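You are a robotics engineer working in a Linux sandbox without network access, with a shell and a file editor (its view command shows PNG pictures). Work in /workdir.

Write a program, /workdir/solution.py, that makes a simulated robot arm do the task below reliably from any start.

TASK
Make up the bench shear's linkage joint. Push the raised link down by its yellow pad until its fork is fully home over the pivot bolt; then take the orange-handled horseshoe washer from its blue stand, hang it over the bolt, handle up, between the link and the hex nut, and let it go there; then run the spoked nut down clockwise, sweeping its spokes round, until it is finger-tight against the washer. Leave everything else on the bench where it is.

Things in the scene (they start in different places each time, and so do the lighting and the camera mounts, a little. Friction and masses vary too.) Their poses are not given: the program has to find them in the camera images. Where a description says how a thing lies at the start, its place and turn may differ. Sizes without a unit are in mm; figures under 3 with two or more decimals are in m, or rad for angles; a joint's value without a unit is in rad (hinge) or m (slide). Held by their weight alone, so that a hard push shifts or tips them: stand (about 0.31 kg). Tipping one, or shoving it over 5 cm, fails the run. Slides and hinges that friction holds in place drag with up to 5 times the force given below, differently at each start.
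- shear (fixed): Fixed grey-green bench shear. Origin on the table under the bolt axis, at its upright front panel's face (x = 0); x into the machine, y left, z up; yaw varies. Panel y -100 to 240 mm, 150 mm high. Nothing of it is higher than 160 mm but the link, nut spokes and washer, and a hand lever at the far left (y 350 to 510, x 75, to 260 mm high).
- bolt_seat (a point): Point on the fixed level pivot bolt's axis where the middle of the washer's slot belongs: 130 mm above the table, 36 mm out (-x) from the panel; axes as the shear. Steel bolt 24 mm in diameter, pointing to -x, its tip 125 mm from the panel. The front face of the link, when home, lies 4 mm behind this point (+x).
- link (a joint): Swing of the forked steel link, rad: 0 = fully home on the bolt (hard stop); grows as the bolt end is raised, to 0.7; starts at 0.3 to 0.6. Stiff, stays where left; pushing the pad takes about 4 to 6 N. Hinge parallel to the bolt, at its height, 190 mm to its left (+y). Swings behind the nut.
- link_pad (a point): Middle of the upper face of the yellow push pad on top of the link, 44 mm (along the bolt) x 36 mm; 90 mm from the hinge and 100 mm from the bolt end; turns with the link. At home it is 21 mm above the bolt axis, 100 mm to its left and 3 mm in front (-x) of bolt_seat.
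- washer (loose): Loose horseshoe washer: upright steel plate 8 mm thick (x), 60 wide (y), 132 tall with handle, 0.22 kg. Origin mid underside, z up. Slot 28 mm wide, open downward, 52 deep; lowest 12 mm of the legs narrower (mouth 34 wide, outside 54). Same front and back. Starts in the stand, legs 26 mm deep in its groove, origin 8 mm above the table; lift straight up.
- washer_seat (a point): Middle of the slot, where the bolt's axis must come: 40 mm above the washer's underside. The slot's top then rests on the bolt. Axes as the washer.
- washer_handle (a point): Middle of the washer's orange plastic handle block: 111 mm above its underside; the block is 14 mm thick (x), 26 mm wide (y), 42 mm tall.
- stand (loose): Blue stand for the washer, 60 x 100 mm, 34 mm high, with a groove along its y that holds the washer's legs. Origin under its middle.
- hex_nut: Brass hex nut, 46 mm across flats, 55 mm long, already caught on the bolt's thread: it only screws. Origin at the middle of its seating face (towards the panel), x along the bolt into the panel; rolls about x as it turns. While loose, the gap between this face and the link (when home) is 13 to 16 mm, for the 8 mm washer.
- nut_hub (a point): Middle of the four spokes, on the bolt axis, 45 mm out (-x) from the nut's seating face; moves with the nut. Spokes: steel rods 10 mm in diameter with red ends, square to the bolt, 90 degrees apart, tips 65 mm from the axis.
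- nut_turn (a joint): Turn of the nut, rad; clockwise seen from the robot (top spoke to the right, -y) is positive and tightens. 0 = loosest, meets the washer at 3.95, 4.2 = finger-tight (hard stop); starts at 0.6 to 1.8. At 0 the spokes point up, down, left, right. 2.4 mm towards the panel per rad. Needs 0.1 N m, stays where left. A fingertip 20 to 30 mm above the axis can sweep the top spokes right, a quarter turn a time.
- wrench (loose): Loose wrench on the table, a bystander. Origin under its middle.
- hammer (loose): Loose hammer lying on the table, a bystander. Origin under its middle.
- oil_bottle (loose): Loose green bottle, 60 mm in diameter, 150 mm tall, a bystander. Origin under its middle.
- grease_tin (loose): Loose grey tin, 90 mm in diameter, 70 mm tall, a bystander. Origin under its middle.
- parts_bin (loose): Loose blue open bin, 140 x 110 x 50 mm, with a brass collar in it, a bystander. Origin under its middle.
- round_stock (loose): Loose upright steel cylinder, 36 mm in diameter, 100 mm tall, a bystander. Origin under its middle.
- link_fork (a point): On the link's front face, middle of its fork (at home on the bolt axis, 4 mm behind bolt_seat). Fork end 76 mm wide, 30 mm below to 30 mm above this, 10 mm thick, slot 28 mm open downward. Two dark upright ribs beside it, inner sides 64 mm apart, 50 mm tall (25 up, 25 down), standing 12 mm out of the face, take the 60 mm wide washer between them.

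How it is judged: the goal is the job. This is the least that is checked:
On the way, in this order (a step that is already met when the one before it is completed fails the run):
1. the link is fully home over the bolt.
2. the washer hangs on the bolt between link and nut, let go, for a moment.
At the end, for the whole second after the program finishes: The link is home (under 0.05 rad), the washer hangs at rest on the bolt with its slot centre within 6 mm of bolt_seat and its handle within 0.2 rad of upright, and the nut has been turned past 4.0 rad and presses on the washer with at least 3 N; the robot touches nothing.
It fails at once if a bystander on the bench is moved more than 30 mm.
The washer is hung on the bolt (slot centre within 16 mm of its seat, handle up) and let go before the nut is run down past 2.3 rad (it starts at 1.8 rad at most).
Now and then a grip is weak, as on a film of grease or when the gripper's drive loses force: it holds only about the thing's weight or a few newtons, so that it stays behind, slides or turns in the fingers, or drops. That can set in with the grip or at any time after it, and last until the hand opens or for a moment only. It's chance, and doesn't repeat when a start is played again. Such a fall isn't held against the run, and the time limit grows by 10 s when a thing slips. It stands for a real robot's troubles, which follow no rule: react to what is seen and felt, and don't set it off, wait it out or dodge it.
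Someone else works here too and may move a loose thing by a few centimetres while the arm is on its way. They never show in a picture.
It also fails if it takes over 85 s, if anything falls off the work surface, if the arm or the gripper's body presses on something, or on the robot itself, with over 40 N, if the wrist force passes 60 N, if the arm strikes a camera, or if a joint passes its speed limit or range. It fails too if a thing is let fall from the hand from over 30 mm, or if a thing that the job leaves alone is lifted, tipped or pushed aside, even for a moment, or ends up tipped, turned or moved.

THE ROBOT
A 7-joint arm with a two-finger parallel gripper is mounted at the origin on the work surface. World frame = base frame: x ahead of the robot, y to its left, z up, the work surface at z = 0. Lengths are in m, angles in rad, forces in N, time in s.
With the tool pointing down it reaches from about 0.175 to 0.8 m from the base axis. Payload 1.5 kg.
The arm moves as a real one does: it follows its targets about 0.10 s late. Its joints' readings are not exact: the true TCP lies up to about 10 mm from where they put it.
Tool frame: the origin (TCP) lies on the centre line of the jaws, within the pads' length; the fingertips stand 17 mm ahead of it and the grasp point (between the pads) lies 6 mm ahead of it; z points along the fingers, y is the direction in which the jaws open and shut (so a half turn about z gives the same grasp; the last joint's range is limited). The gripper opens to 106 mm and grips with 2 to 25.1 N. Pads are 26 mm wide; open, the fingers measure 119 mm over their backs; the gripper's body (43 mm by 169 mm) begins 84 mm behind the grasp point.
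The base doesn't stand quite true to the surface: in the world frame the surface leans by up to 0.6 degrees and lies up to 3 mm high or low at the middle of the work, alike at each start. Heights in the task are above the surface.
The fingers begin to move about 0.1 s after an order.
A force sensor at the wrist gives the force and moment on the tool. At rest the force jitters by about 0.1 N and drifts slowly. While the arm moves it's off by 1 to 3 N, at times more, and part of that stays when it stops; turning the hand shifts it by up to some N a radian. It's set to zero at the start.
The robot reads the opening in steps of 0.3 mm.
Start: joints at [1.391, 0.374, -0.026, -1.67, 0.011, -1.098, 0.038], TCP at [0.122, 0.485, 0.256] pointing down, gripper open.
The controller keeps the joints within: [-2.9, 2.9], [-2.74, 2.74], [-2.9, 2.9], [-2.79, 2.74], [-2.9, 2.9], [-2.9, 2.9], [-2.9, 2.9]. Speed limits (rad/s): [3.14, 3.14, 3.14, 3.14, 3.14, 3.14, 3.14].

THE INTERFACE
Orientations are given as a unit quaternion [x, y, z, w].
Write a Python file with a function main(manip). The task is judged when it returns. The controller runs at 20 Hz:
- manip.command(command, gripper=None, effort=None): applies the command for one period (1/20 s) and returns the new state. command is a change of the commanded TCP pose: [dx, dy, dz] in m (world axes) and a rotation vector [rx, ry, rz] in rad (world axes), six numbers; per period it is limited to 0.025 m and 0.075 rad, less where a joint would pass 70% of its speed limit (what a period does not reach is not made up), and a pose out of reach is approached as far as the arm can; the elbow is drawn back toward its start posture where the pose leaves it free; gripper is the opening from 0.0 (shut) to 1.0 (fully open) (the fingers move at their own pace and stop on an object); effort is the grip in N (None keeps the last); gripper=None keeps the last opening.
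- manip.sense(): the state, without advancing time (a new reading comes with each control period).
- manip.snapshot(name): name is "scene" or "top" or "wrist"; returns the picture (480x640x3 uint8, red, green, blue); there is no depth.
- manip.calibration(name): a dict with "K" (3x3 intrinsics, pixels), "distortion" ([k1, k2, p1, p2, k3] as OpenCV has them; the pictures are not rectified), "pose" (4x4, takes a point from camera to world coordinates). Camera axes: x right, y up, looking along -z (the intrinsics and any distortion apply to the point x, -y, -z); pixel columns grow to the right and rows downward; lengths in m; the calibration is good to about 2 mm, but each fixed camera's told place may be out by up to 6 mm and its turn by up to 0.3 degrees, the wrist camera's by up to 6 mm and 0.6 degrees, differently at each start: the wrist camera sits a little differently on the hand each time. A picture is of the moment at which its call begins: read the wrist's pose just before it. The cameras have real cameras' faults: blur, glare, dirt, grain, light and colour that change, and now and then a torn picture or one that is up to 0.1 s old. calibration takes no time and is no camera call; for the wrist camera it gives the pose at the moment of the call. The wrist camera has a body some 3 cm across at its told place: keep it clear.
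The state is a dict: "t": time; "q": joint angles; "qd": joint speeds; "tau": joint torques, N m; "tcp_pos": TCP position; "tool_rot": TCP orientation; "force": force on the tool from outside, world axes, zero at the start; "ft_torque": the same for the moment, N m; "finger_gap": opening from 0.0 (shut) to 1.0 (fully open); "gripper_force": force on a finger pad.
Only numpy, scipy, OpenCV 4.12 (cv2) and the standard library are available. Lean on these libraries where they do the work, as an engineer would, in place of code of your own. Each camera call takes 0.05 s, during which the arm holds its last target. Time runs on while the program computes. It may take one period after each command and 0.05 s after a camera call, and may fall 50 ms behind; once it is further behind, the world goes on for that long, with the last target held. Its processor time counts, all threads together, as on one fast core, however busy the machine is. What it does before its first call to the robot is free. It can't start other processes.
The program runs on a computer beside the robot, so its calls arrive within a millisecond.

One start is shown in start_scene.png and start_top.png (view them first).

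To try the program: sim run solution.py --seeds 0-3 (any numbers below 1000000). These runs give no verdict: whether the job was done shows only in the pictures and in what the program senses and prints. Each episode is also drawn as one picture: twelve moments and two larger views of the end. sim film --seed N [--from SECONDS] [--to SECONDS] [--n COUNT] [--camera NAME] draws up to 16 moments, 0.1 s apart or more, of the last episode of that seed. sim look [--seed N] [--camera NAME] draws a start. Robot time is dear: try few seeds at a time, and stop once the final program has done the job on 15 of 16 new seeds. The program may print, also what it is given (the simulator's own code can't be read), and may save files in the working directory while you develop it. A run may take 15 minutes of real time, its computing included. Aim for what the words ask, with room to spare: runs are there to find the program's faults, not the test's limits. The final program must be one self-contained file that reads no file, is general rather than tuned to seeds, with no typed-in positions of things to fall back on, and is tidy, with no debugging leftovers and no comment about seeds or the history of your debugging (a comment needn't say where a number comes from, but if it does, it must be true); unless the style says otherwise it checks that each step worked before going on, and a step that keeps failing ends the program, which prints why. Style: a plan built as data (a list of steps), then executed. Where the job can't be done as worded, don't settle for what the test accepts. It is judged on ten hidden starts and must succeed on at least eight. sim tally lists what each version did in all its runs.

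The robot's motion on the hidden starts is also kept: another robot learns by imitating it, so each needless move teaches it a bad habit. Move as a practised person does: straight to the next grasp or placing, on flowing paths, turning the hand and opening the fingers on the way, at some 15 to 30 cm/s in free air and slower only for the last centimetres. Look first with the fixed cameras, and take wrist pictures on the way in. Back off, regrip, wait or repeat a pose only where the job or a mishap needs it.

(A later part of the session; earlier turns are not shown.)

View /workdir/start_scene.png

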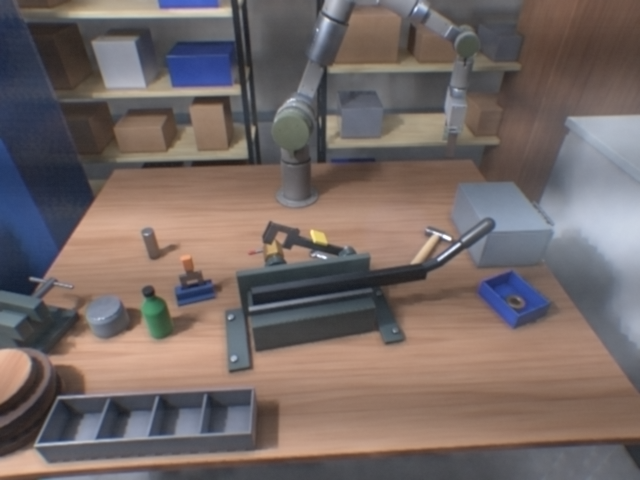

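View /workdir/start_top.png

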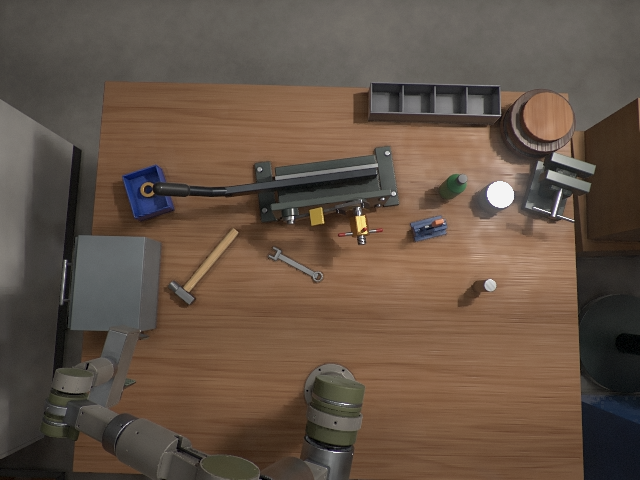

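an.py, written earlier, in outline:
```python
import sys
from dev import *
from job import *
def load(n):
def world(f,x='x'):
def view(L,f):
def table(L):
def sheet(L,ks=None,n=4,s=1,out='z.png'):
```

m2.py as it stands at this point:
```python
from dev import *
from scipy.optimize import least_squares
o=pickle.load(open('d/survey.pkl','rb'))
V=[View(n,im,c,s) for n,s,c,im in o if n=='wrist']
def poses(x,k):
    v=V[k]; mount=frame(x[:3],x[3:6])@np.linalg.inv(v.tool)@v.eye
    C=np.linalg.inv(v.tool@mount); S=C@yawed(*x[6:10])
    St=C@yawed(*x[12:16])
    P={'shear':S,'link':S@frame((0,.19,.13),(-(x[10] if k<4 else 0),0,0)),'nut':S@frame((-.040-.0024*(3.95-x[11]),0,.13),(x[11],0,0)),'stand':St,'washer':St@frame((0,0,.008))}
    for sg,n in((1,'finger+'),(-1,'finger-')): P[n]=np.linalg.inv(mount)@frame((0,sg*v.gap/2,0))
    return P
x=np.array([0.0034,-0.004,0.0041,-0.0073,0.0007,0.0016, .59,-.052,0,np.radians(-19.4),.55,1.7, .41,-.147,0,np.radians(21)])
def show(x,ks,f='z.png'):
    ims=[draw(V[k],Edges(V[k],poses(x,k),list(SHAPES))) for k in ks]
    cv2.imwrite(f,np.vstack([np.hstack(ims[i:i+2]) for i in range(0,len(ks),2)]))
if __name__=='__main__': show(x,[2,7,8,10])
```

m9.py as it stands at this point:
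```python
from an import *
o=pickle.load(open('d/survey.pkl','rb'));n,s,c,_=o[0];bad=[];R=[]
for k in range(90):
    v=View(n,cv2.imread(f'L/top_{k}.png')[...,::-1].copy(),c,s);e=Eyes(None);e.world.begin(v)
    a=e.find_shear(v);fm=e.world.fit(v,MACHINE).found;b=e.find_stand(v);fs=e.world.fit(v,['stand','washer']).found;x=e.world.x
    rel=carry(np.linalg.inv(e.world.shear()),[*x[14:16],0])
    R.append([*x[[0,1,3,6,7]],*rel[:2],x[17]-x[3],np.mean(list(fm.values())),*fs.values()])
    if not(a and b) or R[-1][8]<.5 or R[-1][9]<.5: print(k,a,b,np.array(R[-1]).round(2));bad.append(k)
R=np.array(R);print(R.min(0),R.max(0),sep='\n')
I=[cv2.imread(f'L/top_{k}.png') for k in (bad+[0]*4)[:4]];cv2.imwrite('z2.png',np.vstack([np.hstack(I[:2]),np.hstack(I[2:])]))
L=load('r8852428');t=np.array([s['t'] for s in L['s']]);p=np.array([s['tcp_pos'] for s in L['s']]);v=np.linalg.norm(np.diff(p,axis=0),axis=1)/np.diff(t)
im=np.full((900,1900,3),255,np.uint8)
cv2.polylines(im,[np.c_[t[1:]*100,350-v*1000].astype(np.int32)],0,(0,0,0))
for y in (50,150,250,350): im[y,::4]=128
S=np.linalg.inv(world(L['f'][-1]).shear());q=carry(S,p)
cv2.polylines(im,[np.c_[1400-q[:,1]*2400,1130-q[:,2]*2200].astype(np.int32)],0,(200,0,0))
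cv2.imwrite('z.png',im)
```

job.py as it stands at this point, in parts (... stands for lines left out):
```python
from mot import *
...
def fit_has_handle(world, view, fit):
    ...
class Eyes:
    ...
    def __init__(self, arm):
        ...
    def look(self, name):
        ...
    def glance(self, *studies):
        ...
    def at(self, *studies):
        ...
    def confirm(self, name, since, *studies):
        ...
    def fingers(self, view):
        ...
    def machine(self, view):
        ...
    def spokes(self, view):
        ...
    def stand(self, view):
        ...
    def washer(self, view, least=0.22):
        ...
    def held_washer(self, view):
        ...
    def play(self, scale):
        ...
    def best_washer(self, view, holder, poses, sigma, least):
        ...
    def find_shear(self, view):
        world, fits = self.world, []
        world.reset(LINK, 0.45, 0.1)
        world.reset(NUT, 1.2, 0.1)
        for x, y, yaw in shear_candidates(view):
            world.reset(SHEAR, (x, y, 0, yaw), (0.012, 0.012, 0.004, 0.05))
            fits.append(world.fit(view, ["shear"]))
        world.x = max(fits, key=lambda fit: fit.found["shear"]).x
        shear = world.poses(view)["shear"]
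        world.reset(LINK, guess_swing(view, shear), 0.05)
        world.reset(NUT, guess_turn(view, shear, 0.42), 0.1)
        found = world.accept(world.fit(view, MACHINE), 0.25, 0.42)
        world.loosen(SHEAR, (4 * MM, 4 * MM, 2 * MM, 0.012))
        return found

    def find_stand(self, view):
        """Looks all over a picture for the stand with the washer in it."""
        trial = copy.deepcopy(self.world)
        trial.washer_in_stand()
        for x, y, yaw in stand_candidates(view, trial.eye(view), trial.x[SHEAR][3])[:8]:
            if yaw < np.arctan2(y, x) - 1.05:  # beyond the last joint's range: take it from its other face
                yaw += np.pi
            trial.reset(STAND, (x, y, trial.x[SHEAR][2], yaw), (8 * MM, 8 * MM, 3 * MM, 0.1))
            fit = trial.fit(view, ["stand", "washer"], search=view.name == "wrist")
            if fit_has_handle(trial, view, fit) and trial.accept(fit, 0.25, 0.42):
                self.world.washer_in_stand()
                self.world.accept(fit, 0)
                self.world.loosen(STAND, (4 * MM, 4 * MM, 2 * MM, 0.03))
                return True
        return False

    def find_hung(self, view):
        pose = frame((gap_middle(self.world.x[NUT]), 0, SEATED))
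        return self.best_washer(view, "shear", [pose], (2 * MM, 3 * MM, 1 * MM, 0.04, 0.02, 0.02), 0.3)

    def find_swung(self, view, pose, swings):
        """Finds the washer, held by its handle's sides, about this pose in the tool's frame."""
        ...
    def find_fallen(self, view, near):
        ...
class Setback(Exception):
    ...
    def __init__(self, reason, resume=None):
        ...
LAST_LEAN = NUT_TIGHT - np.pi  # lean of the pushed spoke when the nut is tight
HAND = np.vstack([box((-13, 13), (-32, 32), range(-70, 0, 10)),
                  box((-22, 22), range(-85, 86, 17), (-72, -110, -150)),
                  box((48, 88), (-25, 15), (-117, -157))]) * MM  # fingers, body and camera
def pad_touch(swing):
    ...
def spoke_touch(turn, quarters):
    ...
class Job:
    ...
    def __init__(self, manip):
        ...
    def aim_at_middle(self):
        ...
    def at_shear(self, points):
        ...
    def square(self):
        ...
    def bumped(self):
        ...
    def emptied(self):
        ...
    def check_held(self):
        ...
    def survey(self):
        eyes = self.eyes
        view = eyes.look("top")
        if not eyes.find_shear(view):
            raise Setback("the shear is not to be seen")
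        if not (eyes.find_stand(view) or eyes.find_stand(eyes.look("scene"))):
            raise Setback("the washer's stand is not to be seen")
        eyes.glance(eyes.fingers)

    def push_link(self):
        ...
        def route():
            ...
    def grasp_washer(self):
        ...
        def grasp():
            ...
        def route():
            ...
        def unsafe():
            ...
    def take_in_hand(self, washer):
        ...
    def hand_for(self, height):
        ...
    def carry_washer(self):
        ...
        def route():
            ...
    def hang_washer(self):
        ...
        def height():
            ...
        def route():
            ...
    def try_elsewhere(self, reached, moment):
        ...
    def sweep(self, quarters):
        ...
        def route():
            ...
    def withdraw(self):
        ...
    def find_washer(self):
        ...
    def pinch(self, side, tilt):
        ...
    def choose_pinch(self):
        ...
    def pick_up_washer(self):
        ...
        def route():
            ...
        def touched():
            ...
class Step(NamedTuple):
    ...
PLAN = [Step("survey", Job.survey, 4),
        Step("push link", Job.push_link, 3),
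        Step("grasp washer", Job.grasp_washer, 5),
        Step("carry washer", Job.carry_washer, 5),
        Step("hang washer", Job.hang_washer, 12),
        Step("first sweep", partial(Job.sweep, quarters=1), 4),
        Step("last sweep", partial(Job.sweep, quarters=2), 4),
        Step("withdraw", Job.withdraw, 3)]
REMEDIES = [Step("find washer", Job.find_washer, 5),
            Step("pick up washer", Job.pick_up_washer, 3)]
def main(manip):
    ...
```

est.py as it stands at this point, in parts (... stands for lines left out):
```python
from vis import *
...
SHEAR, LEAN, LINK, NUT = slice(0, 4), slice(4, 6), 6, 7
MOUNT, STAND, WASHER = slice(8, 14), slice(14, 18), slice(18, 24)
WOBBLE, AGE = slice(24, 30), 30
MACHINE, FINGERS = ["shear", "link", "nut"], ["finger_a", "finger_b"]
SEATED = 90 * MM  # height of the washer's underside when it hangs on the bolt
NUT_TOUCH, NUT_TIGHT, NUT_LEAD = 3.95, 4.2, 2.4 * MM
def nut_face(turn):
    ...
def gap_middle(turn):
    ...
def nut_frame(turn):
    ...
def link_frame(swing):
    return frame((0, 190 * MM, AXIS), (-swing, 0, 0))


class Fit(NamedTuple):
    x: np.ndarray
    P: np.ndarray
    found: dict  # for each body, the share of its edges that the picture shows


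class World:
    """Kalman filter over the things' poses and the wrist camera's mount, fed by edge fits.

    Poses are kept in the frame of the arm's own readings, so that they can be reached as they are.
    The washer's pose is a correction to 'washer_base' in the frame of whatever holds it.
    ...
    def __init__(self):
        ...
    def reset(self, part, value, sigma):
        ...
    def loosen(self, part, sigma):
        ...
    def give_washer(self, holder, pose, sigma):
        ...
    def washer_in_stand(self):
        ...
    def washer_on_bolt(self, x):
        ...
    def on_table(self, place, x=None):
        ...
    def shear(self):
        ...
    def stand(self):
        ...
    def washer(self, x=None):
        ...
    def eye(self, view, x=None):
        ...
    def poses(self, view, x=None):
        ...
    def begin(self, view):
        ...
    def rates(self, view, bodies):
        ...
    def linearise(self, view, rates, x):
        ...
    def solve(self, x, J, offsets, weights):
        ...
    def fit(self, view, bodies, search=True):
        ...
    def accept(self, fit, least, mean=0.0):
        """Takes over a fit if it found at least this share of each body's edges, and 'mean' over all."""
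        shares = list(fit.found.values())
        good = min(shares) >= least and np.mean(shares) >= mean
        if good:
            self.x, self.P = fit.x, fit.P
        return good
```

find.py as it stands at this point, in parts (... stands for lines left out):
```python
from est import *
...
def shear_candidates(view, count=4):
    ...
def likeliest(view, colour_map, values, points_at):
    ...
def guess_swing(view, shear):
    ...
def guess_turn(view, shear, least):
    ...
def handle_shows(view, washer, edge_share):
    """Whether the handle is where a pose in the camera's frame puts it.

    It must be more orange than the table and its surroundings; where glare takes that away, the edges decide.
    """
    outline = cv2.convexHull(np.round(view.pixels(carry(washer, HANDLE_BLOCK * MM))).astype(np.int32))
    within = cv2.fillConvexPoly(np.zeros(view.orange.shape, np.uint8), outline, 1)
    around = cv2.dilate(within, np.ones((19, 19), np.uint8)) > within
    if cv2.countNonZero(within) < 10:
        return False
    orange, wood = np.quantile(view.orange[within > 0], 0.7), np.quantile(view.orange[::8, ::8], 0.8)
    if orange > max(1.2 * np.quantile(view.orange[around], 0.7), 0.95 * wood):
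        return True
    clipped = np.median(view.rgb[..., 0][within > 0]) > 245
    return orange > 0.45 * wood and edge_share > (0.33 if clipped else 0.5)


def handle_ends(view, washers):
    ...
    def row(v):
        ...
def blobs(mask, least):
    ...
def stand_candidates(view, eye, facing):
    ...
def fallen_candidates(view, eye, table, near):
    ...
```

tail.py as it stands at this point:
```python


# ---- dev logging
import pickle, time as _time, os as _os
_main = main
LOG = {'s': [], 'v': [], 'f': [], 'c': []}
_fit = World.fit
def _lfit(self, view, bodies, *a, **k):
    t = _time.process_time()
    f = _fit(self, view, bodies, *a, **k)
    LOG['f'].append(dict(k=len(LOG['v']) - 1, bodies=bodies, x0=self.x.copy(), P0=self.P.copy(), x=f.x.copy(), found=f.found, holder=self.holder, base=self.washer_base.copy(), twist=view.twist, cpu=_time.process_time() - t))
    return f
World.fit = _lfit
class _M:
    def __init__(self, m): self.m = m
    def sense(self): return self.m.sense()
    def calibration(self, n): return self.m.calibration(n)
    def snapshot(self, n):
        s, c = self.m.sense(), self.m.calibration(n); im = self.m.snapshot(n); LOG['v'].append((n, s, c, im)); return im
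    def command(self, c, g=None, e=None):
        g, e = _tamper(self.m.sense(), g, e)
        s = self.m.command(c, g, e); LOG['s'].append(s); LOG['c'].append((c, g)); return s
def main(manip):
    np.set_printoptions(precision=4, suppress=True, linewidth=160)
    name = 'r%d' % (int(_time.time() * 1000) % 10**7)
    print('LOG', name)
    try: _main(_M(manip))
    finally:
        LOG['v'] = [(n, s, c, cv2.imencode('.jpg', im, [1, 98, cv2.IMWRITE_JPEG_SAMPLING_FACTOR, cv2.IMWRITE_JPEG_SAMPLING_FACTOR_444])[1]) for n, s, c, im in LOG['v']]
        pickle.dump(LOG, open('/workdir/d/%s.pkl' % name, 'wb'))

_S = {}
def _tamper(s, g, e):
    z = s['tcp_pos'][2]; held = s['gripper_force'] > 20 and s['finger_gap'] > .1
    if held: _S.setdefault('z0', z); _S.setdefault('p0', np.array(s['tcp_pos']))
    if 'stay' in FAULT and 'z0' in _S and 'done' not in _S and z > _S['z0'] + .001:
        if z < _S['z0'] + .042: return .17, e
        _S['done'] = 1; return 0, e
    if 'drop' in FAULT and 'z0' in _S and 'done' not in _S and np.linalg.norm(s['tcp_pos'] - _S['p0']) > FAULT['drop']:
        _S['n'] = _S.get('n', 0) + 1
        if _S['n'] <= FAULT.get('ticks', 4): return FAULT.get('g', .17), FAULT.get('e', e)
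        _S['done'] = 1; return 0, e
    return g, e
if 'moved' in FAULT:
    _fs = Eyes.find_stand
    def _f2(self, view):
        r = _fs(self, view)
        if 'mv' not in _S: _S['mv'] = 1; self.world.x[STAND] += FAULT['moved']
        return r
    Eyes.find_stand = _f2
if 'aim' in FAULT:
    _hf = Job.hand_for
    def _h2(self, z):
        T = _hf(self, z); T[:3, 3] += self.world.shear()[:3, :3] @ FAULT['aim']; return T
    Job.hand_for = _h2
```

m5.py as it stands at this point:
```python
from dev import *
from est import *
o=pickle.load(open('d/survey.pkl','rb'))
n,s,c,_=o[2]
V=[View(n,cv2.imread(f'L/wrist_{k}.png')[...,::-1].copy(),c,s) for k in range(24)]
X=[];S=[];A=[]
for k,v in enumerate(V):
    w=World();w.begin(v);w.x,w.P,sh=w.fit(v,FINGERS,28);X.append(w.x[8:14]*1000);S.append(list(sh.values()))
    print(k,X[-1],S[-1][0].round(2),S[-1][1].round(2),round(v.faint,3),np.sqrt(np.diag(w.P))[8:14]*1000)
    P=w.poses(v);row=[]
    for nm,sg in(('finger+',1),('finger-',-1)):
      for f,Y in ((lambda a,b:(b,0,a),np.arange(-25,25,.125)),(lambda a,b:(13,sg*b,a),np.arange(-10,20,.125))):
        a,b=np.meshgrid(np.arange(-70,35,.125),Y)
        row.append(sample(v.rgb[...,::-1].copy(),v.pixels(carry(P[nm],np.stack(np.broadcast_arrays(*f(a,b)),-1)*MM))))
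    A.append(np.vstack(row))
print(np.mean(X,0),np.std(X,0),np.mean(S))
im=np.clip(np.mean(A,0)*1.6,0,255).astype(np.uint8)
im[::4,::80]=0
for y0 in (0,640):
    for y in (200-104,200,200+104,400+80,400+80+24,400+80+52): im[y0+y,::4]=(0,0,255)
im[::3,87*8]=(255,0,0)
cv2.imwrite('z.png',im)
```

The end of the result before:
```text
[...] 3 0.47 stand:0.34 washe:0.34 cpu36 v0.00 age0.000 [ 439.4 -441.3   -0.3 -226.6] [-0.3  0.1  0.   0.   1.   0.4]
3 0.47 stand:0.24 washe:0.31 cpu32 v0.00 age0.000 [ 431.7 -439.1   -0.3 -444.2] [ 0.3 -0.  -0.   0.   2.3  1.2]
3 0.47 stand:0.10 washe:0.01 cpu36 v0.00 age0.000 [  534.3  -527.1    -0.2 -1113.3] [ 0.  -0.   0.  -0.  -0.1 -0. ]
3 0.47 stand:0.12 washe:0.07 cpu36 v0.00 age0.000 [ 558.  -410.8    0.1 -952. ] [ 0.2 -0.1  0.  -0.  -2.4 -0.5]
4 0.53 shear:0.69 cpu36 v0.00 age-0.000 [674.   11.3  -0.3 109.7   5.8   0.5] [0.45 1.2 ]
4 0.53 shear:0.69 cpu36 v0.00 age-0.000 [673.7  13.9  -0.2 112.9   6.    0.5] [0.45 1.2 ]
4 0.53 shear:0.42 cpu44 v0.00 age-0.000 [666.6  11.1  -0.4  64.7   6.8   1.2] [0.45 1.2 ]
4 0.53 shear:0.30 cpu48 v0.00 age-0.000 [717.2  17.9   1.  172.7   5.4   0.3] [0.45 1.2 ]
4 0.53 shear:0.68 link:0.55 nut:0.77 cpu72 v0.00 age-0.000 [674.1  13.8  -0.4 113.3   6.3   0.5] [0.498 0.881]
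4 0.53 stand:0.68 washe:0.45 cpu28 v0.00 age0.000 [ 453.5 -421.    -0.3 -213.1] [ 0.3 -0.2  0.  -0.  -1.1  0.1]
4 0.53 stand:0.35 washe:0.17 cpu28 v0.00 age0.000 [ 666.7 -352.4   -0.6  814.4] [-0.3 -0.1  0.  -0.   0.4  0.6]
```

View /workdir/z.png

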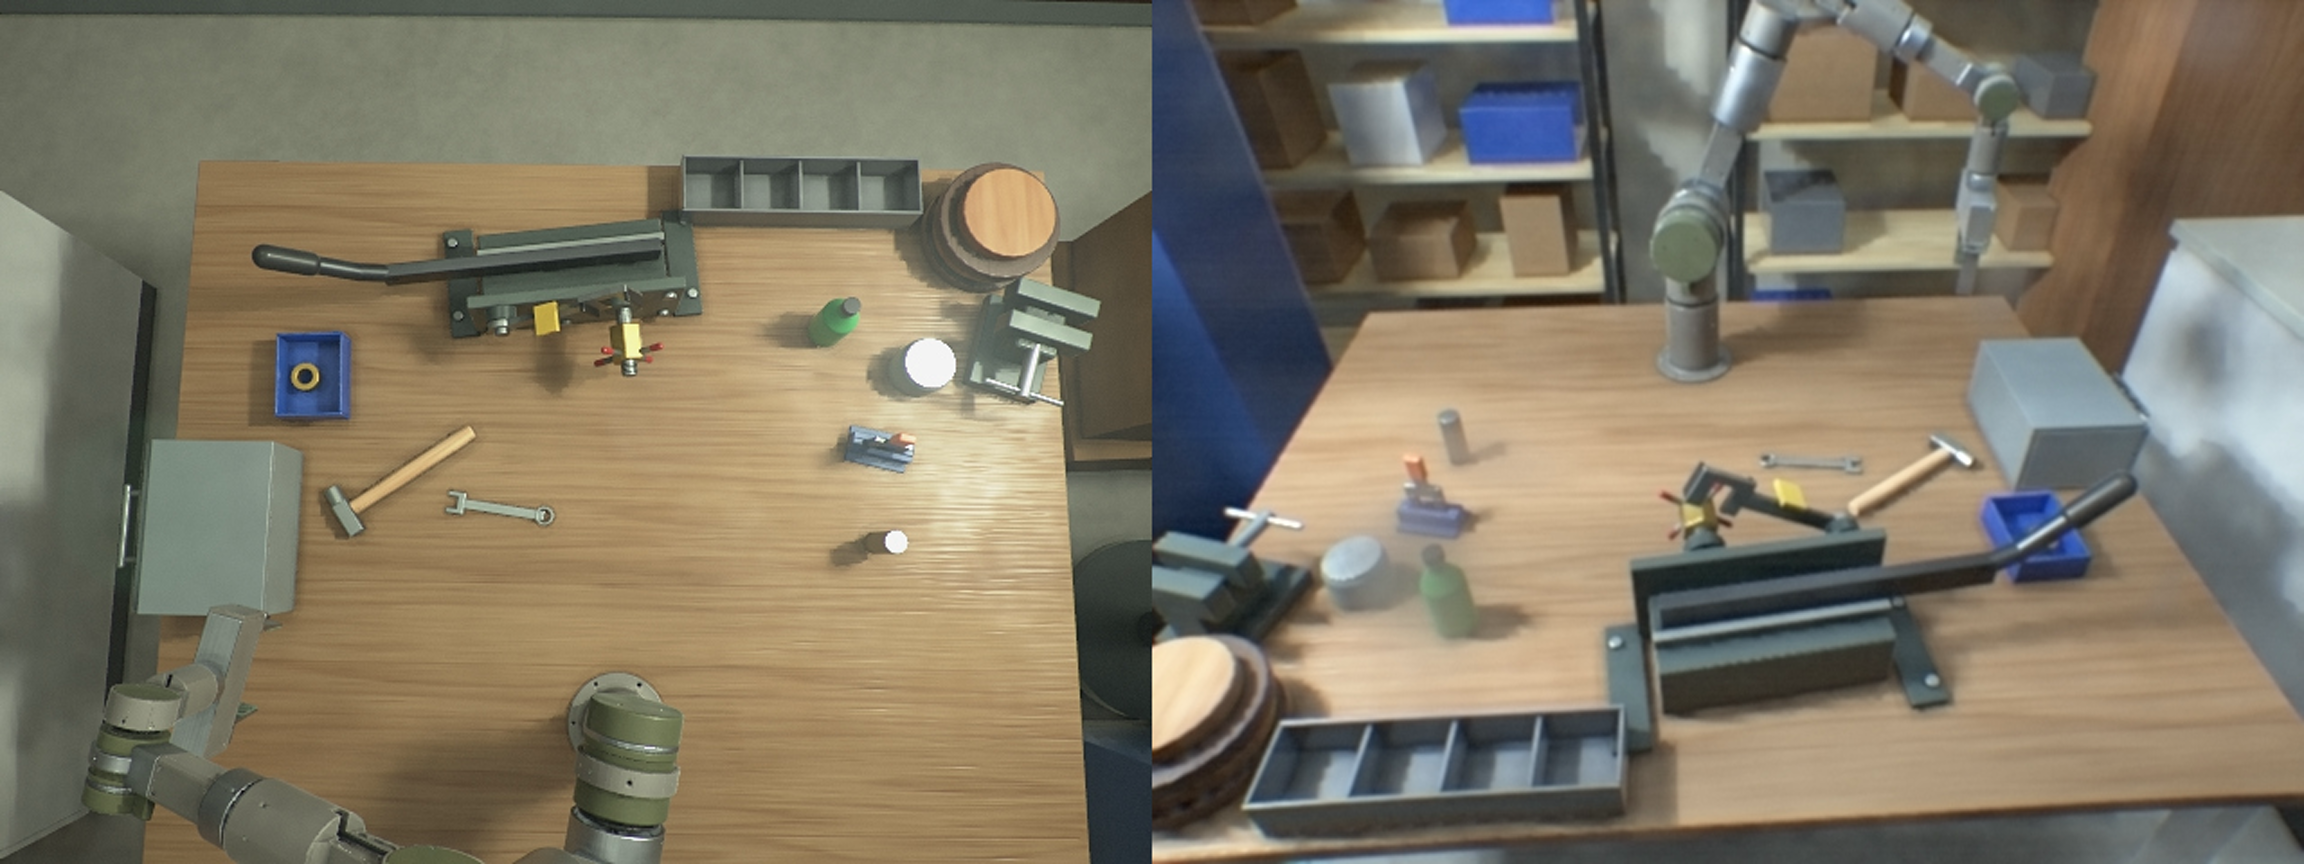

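```bash
cd /workdir && time sim look --seed 300 --camera top; ls -t pics | head -2; ls L | wc -l; nproc; grep -rn "sim look" *.sh *.py | head
```

```text
picture: /workdir/pics/look_132.png
look_132.png
film_34_107.png
114
4

real	0m5.688s
user	0m0.061s
sys	0m0.005s
```

```bash
cd /workdir && for k in $(seq 90 199); do f=$(sim look --seed $((k+210)) --camera top | sed 's/picture: //'); cp $f L/top_$k.png; done; ls L | grep -c top; ls L | grep -v top | head -30
cat > m12.py <<'E'
from an import *
from multiprocessing import Pool
cv2.setNumThreads(1)
o=pickle.load(open('d/survey.pkl','rb'));n,s,c,_=o[0]
def one(k):
    v=View(n,cv2.imread(f'L/top_{k}.png')[...,::-1].copy(),c,s);e=Eyes(None);e.world.begin(v)
    a=e.find_shear(v);fm=e.world.fit(v,MACHINE).found
    t=copy.deepcopy(e.world);R=[]
    for x,y,yaw in stand_candidates(v,v.eye,t.x[3])[:8]:
        t.reset(STAND,(x,y,t.x[2],yaw),(.008,.008,.003,.1));f=t.fit(v,['stand','washer'],search=False)
        R.append((f.found['stand'],f.found['washer'],fit_has_handle(t,v,f),*f.x[14:16]))
    return k,a,np.mean(list(fm.values())),np.array(R)
with Pool(4) as p: A=p.map(one,range(200))
pickle.dump(A,open('d/A.pkl','wb'))
T=[];F=[]
for k,a,m,R in A:
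    if not len(R): print(k,'none');continue
    b=R[R[:,0].argmax()];oth=R[np.hypot(*(R[:,3:]-b[3:]).T)>.04]
    T.append(b);F+=list(oth)
    if not a or m<.5 or b[0]<.5 or not b[2] or b[1]<.28: print(k,a,round(m,2),b.round(2))
T,F=np.array(T),np.array(F);print(T.min(0),np.quantile(T,.05,axis=0));print(F[np.argsort(-F[:,0])[:6]].round(2));print(F[F[:,2]>0].round(2))
E
python3 m12.py
```

```text
200
wrist_0.png
wrist_1.png
wrist_10.png
wrist_11.png
wrist_12.png
wrist_13.png
wrist_14.png
wrist_15.png
wrist_16.png
wrist_17.png
wrist_18.png
wrist_19.png
wrist_2.png
wrist_20.png
wrist_21.png
wrist_22.png
wrist_23.png
wrist_3.png
wrist_4.png
wrist_5.png
wrist_6.png
wrist_7.png
wrist_8.png
wrist_9.png
9 True 0.49 [ 0.71  0.4   1.    0.52 -0.27]
34 True 0.68 [ 0.47  0.55  1.    0.61 -0.36]
69 True 0.48 [ 0.58  0.58  1.    0.56 -0.32]
88 True 0.6 [ 0.41  0.36  1.    0.46 -0.38]
91 True 0.49 [ 0.57  0.59  1.    0.34 -0.29]
126 True 0.49 [ 0.61  0.5   1.    0.58 -0.23]
147 True 0.6 [ 0.47  0.52  1.    0.32 -0.41]
166 True 0.48 [ 0.66  0.44  1.    0.33 -0.38]
195 False 0.35 [ 0.66  0.47  1.    0.42 -0.37]
[ 0.4146  0.2878  1.      0.323  -0.4326] [ 0.5849  0.4566  1.      0.3589 -0.4015]
[[0.56 0.4  0.   0.51 0.49]
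 [0.54 0.42 0.   0.54 0.49]
 [0.5  0.2  0.   0.5  0.52]
 [0.49 0.43 0.   0.5  0.51]
 [0.48 0.37 0.   0.57 0.57]
 [0.47 0.38 0.   0.49 0.52]]
[[ 0.18  0.24  1.   -0.13  0.63]
 [ 0.22  0.07  1.   -0.13  0.57]
 [ 0.14  0.34  1.    0.64  0.12]
 [ 0.18  0.09  1.   -0.13  0.64]
 [ 0.17  0.17  1.    0.12  0.65]
 [ 0.23  0.15  1.   -0.14  0.58]
 [ 0.23  0.09  1.   -0.15  0.62]
 [ 0.19  0.09  1.   -0.14  0.6 ]
 [ 0.19  0.06  1.   -0.14  0.63]
 [ 0.2   0.1   1.   -0.14  0.63]]
```

```bash
cd /workdir && cat > m13.py <<'E'
from an import *
o=pickle.load(open('d/survey.pkl','rb'));n,s,c,_=o[0]
v=View(n,cv2.imread(f'L/top_195.png')[...,::-1].copy(),c,s);e=Eyes(None);e.world.begin(v);w=e.world
print(np.array(shear_candidates(v,8)).round(3))
w.reset(LINK, 0.45, 0.1);w.reset(NUT, 1.2, 0.1)
for x,y,yaw in shear_candidates(v,8):
    w.reset(SHEAR,(x,y,0,yaw),(.012,.012,.004,.05));f=w.fit(v,['shear']);print(f.found,f.x[:4].round(3))
e=Eyes(None);e.world.begin(v);e.find_shear(v);print(e.world.fit(v,MACHINE).found)
a=draw(v,Edges(v,e.world.poses(v),MACHINE),2)
L=load('r339584');n,s,c,im=L['v'][0];v=View(n,im,c,s);f=L['f'][5];W=world(f).poses(v)['washer']
outline = cv2.convexHull(np.round(v.pixels(carry(W, HANDLE_BLOCK * MM))).astype(np.int32))
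within = cv2.fillConvexPoly(np.zeros(v.orange.shape, np.uint8), outline, 1);around = cv2.dilate(within, np.ones((19, 19), np.uint8)) > within
print(np.quantile(v.orange[within > 0], [.3,.5,.7,.9]), np.quantile(v.orange[::8, ::8], 0.8),np.quantile(v.orange[around], [.5,.7,.9]))
rg=v.hues[...,0];print(np.quantile(rg[within > 0], [.3,.5,.7,.9]), np.quantile(rg[::8, ::8], 0.8),np.quantile(rg[around], [.5,.7,.9]))
b=draw(v,Edges(v,world(f).poses(v),['washer']),8)[1650:2290,3650:4290]
cv2.imwrite('z.png',np.hstack([a,cv2.resize(b,(960,960))]))
E
python3 m13.py
```

View /workdir/z.png

```text
[[ 0.685 -0.03   0.07 ]
 [ 0.681 -0.023  0.14 ]
 [ 0.686 -0.024  0.209]
 [ 0.68  -0.029  0.   ]
 [ 0.699 -0.016  0.279]
 [ 0.676 -0.035 -0.07 ]
 [ 0.695 -0.016  0.349]
 [ 0.663 -0.034 -0.14 ]]
{'shear': np.float64(0.3757595916964385)} [ 0.682 -0.031  0.001  0.135]
{'shear': np.float64(0.3793292130233336)} [ 0.682 -0.028  0.001  0.141]
{'shear': np.float64(0.3745616919722581)} [ 0.685 -0.028  0.001  0.146]
{'shear': np.float64(0.2352016548866919)} [ 0.664 -0.025 -0.     0.02 ]
{'shear': np.float64(0.21847339551527512)} [ 0.687 -0.031 -0.     0.238]
{'shear': np.float64(0.2089480840699656)} [ 0.686 -0.05   0.    -0.102]
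{'shear': np.float64(0.21758365012508143)} [0.714 0.005 0.001 0.34 ]
{'shear': np.float64(0.24114083561539418)} [ 0.692 -0.017  0.    -0.123]
{'shear': np.float64(0.38149700155379307), 'link': np.float64(0.2858462443454716), 'nut': np.float64(0.37890140072777595)}
[1.2041 1.4964 1.8234 2.2868] 2.0318997 [0.9451 1.0345 1.1832]
[0.03   0.0453 0.0637 0.0901] 0.06233203 [0.0155 0.0176 0.024 ]
```

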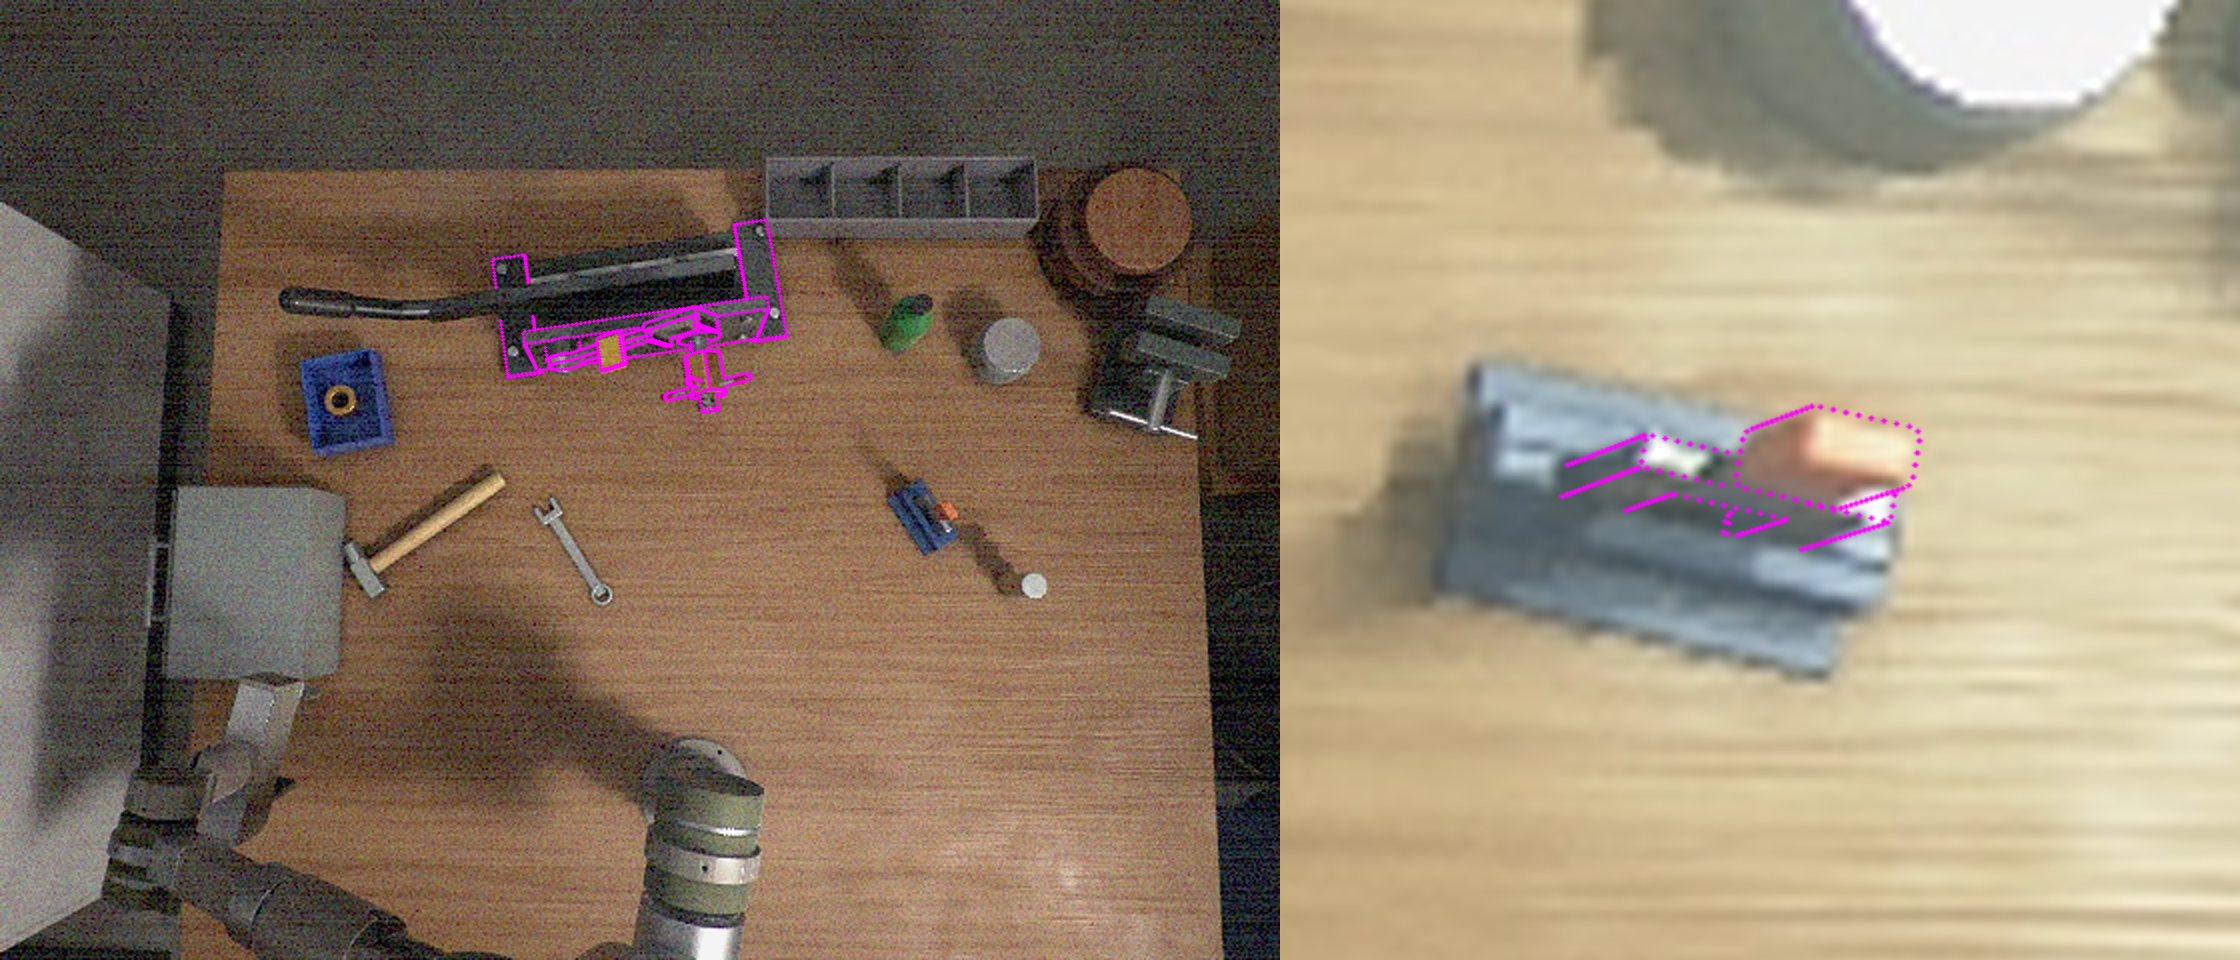

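```bash
cd /workdir && python3 - <<'E'
def sub(f,a,b):
    s=open(f).read(); assert a in s,(f,a); open(f,'w').write(s.replace(a,b,1))
s=open('job.py').read()
a=s.index('    def find_stand'); b=s.index('    def find_hung')
s=s[:a]+'''    def find_stand(self, view, presumed=False):
        """Looks all over a picture for the stand with the washer in it.

        The handle must show, unless the washer is presumed to be there: then the best outline will do.
        """
        trial, fits = copy.deepcopy(self.world), []
        trial.washer_in_stand()
        for x, y, yaw in stand_candidates(view, trial.eye(view), trial.x[SHEAR][3])[:8]:
            if yaw < np.arctan2(y, x) - 1.05:  # beyond the last joint's range: take it from its other face
                yaw += np.pi
            trial.reset(STAND, (x, y, trial.x[SHEAR][2], yaw), (8 * MM, 8 * MM, 3 * MM, 0.1))
            fit = trial.fit(view, ["stand", "washer"], search=view.name == "wrist")
            if presumed:
                fits.append(fit)
            elif fit.reaches(0.25, 0.38) and fit_has_handle(trial, view, fit):
                fits.append(fit)
                break
        if fits:
            self.world.washer_in_stand()
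            self.world.accept(max(fits, key=lambda fit: sum(fit.found.values())), 0)
            self.world.loosen(STAND, (4 * MM, 4 * MM, 2 * MM, 0.03))
        return bool(fits)

'''+s[b:]
open('job.py','w').write(s)
sub('job.py','world.accept(world.fit(view, MACHINE), 0.25, 0.42)','world.accept(world.fit(view, MACHINE), 0.18, 0.28)')
sub('job.py','eyes.find_stand(eyes.look("scene"))):','eyes.find_stand(eyes.look("scene")) or eyes.find_stand(view, presumed=True)):')
sub('est.py','''that the picture shows

''','''that the picture shows

    def reaches(self, least, mean):
        """Whether it found at least this share of each body's edges, and 'mean' over all."""
        shares = list(self.found.values())
        return min(shares) >= least and np.mean(shares) >= mean

''')
sub('est.py','''        """Takes over a fit if it found at least this share of each body's edges, and 'mean' over all."""
        shares = list(fit.found.values())
        good = min(shares) >= least and np.mean(shares) >= mean
''','''        """Takes over a fit if it is good enough."""
        good = fit.reaches(least, mean)
''')
sub('find.py','''    if orange > max(1.2 * np.quantile(view.orange[around], 0.7), 0.95 * wood):
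        return True
    clipped = np.median(view.rgb[..., 0][within > 0]) > 245
    return orange > 0.45 * wood and edge_share > (0.33 if clipped else 0.5)
''','''    surroundings = np.quantile(view.orange[around], 0.7)
    if orange > max(1.2 * surroundings, 0.95 * wood):
        return True
    bleached = np.median(view.rgb[..., 0][within > 0]) > 245 or orange > max(1.5 * surroundings, 0.7 * wood)
    return orange > 0.45 * wood and edge_share > (0.33 if bleached else 0.5)
''')
sub('tail.py','def _f2(self, view):\n        r = _fs(self, view)','def _f2(self, view, **k):\n        r = _fs(self, view, **k)')
E
python3 m12.py; for k in $(seq 90 199); do f=$(sim look --seed $((k+210)) --camera wrist | sed 's/picture: //'); cp $f L/wrist_$k.png; done
cat > m14.py <<'E'
from an import *
L=load('r9996522');n,s,c,_=[v for v in L['v'] if v[0]=='wrist'][0]
R=[]
for k in range(90,200):
    v=View(n,cv2.imread(f'L/wrist_{k}.png')[...,::-1].copy(),c,s);w=World();w.x[SHEAR]=(.6,0,0,0);w.x[STAND]=(.4,-.4,0,0);w.begin(v)
    f=w.fit(v,FINGERS);R.append((k+210,v.faint,v.rgb.mean(),(v.rgb[...,0]>245).mean(),cv2.Laplacian(cv2.GaussianBlur(v.rgb,(0,0),1.2),cv2.CV_32F).std(),*f.found.values()))
R=np.array(R);print(np.median(R,0))
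for j,sg in ((1,-1),(3,-1),(4,1),(5,1)): print(R[np.argsort(sg*R[:,j])[:4]].round(3))
ks=[int(R[np.argsort(sg*R[:,j])[i],0]) for j,sg in ((1,-1),(3,-1),(4,1),(5,1)) for i in range(3)];print(ks)
I=[cv2.imread(f'L/wrist_{k-210}.png') for k in ks];cv2.imwrite('z.png',np.vstack([np.hstack(I[i:i+3]) for i in range(0,12,3)]))
E
python3 m14.py
```

View /workdir/z.png

```text
9 True 0.49 [ 0.71  0.4   1.    0.52 -0.27]
34 True 0.68 [ 0.47  0.55  1.    0.61 -0.36]
69 True 0.48 [ 0.58  0.58  1.    0.56 -0.32]
88 True 0.6 [ 0.41  0.36  1.    0.46 -0.38]
91 True 0.49 [ 0.57  0.59  1.    0.34 -0.29]
126 True 0.49 [ 0.61  0.5   1.    0.58 -0.23]
147 True 0.6 [ 0.47  0.52  1.    0.32 -0.41]
166 True 0.48 [ 0.66  0.44  1.    0.33 -0.38]
195 True 0.36 [ 0.67  0.49  1.    0.42 -0.37]
[ 0.4146  0.2878  1.      0.323  -0.4326] [ 0.5849  0.4566  1.      0.3589 -0.4015]
[[0.56 0.4  0.   0.51 0.49]
 [0.54 0.42 0.   0.54 0.49]
 [0.5  0.2  0.   0.5  0.52]
 [0.49 0.43 0.   0.5  0.51]
 [0.48 0.37 0.   0.57 0.57]
 [0.47 0.38 0.   0.49 0.52]]
[[ 0.18  0.24  1.   -0.13  0.63]
 [ 0.22  0.07  1.   -0.13  0.57]
 [ 0.14  0.34  1.    0.64  0.12]
 [ 0.18  0.09  1.   -0.13  0.64]
 [ 0.17  0.17  1.    0.12  0.65]
 [ 0.23  0.15  1.   -0.14  0.58]
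 [ 0.23  0.09  1.   -0.15  0.62]
 [ 0.19  0.09  1.   -0.14  0.6 ]
 [ 0.19  0.06  1.   -0.14  0.63]
 [ 0.2   0.1   1.   -0.14  0.63]]
[354.5      0.0444 122.5777   0.0003   2.1187   0.8269   0.5457]
[[358.      0.086  82.379   0.002   2.33    0.744   0.437]
 [328.      0.077 104.169   0.      2.306   0.829   0.408]
 [395.      0.069  94.639   0.      2.093   0.787   0.461]
 [407.      0.069 139.749   0.005   2.503   0.538   0.167]]
[[397.      0.042 210.565   0.714   2.661   0.773   0.518]
 [314.      0.04  188.06    0.101   1.749   0.732   0.718]
 [333.      0.042 166.88    0.056   2.369   0.504   0.573]
 [404.      0.056 165.707   0.052   2.774   0.844   0.468]]
[[360.      0.042 106.568   0.      1.581   0.734   0.701]
 [306.      0.041 143.674   0.004   1.637   0.73    0.519]
 [361.      0.042 107.335   0.      1.643   0.812   0.466]
 [377.      0.053  84.546   0.      1.645   0.788   0.471]]
[[333.      0.042 166.88    0.056   2.369   0.504   0.573]
 [407.      0.069 139.749   0.005   2.503   0.538   0.167]
 [380.      0.044 131.235   0.007   2.169   0.627   0.574]
 [405.      0.042 111.212   0.001   2.053   0.632   0.86 ]]
[358, 328, 395, 397, 314, 333, 360, 306, 361, 333, 407, 380]
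```

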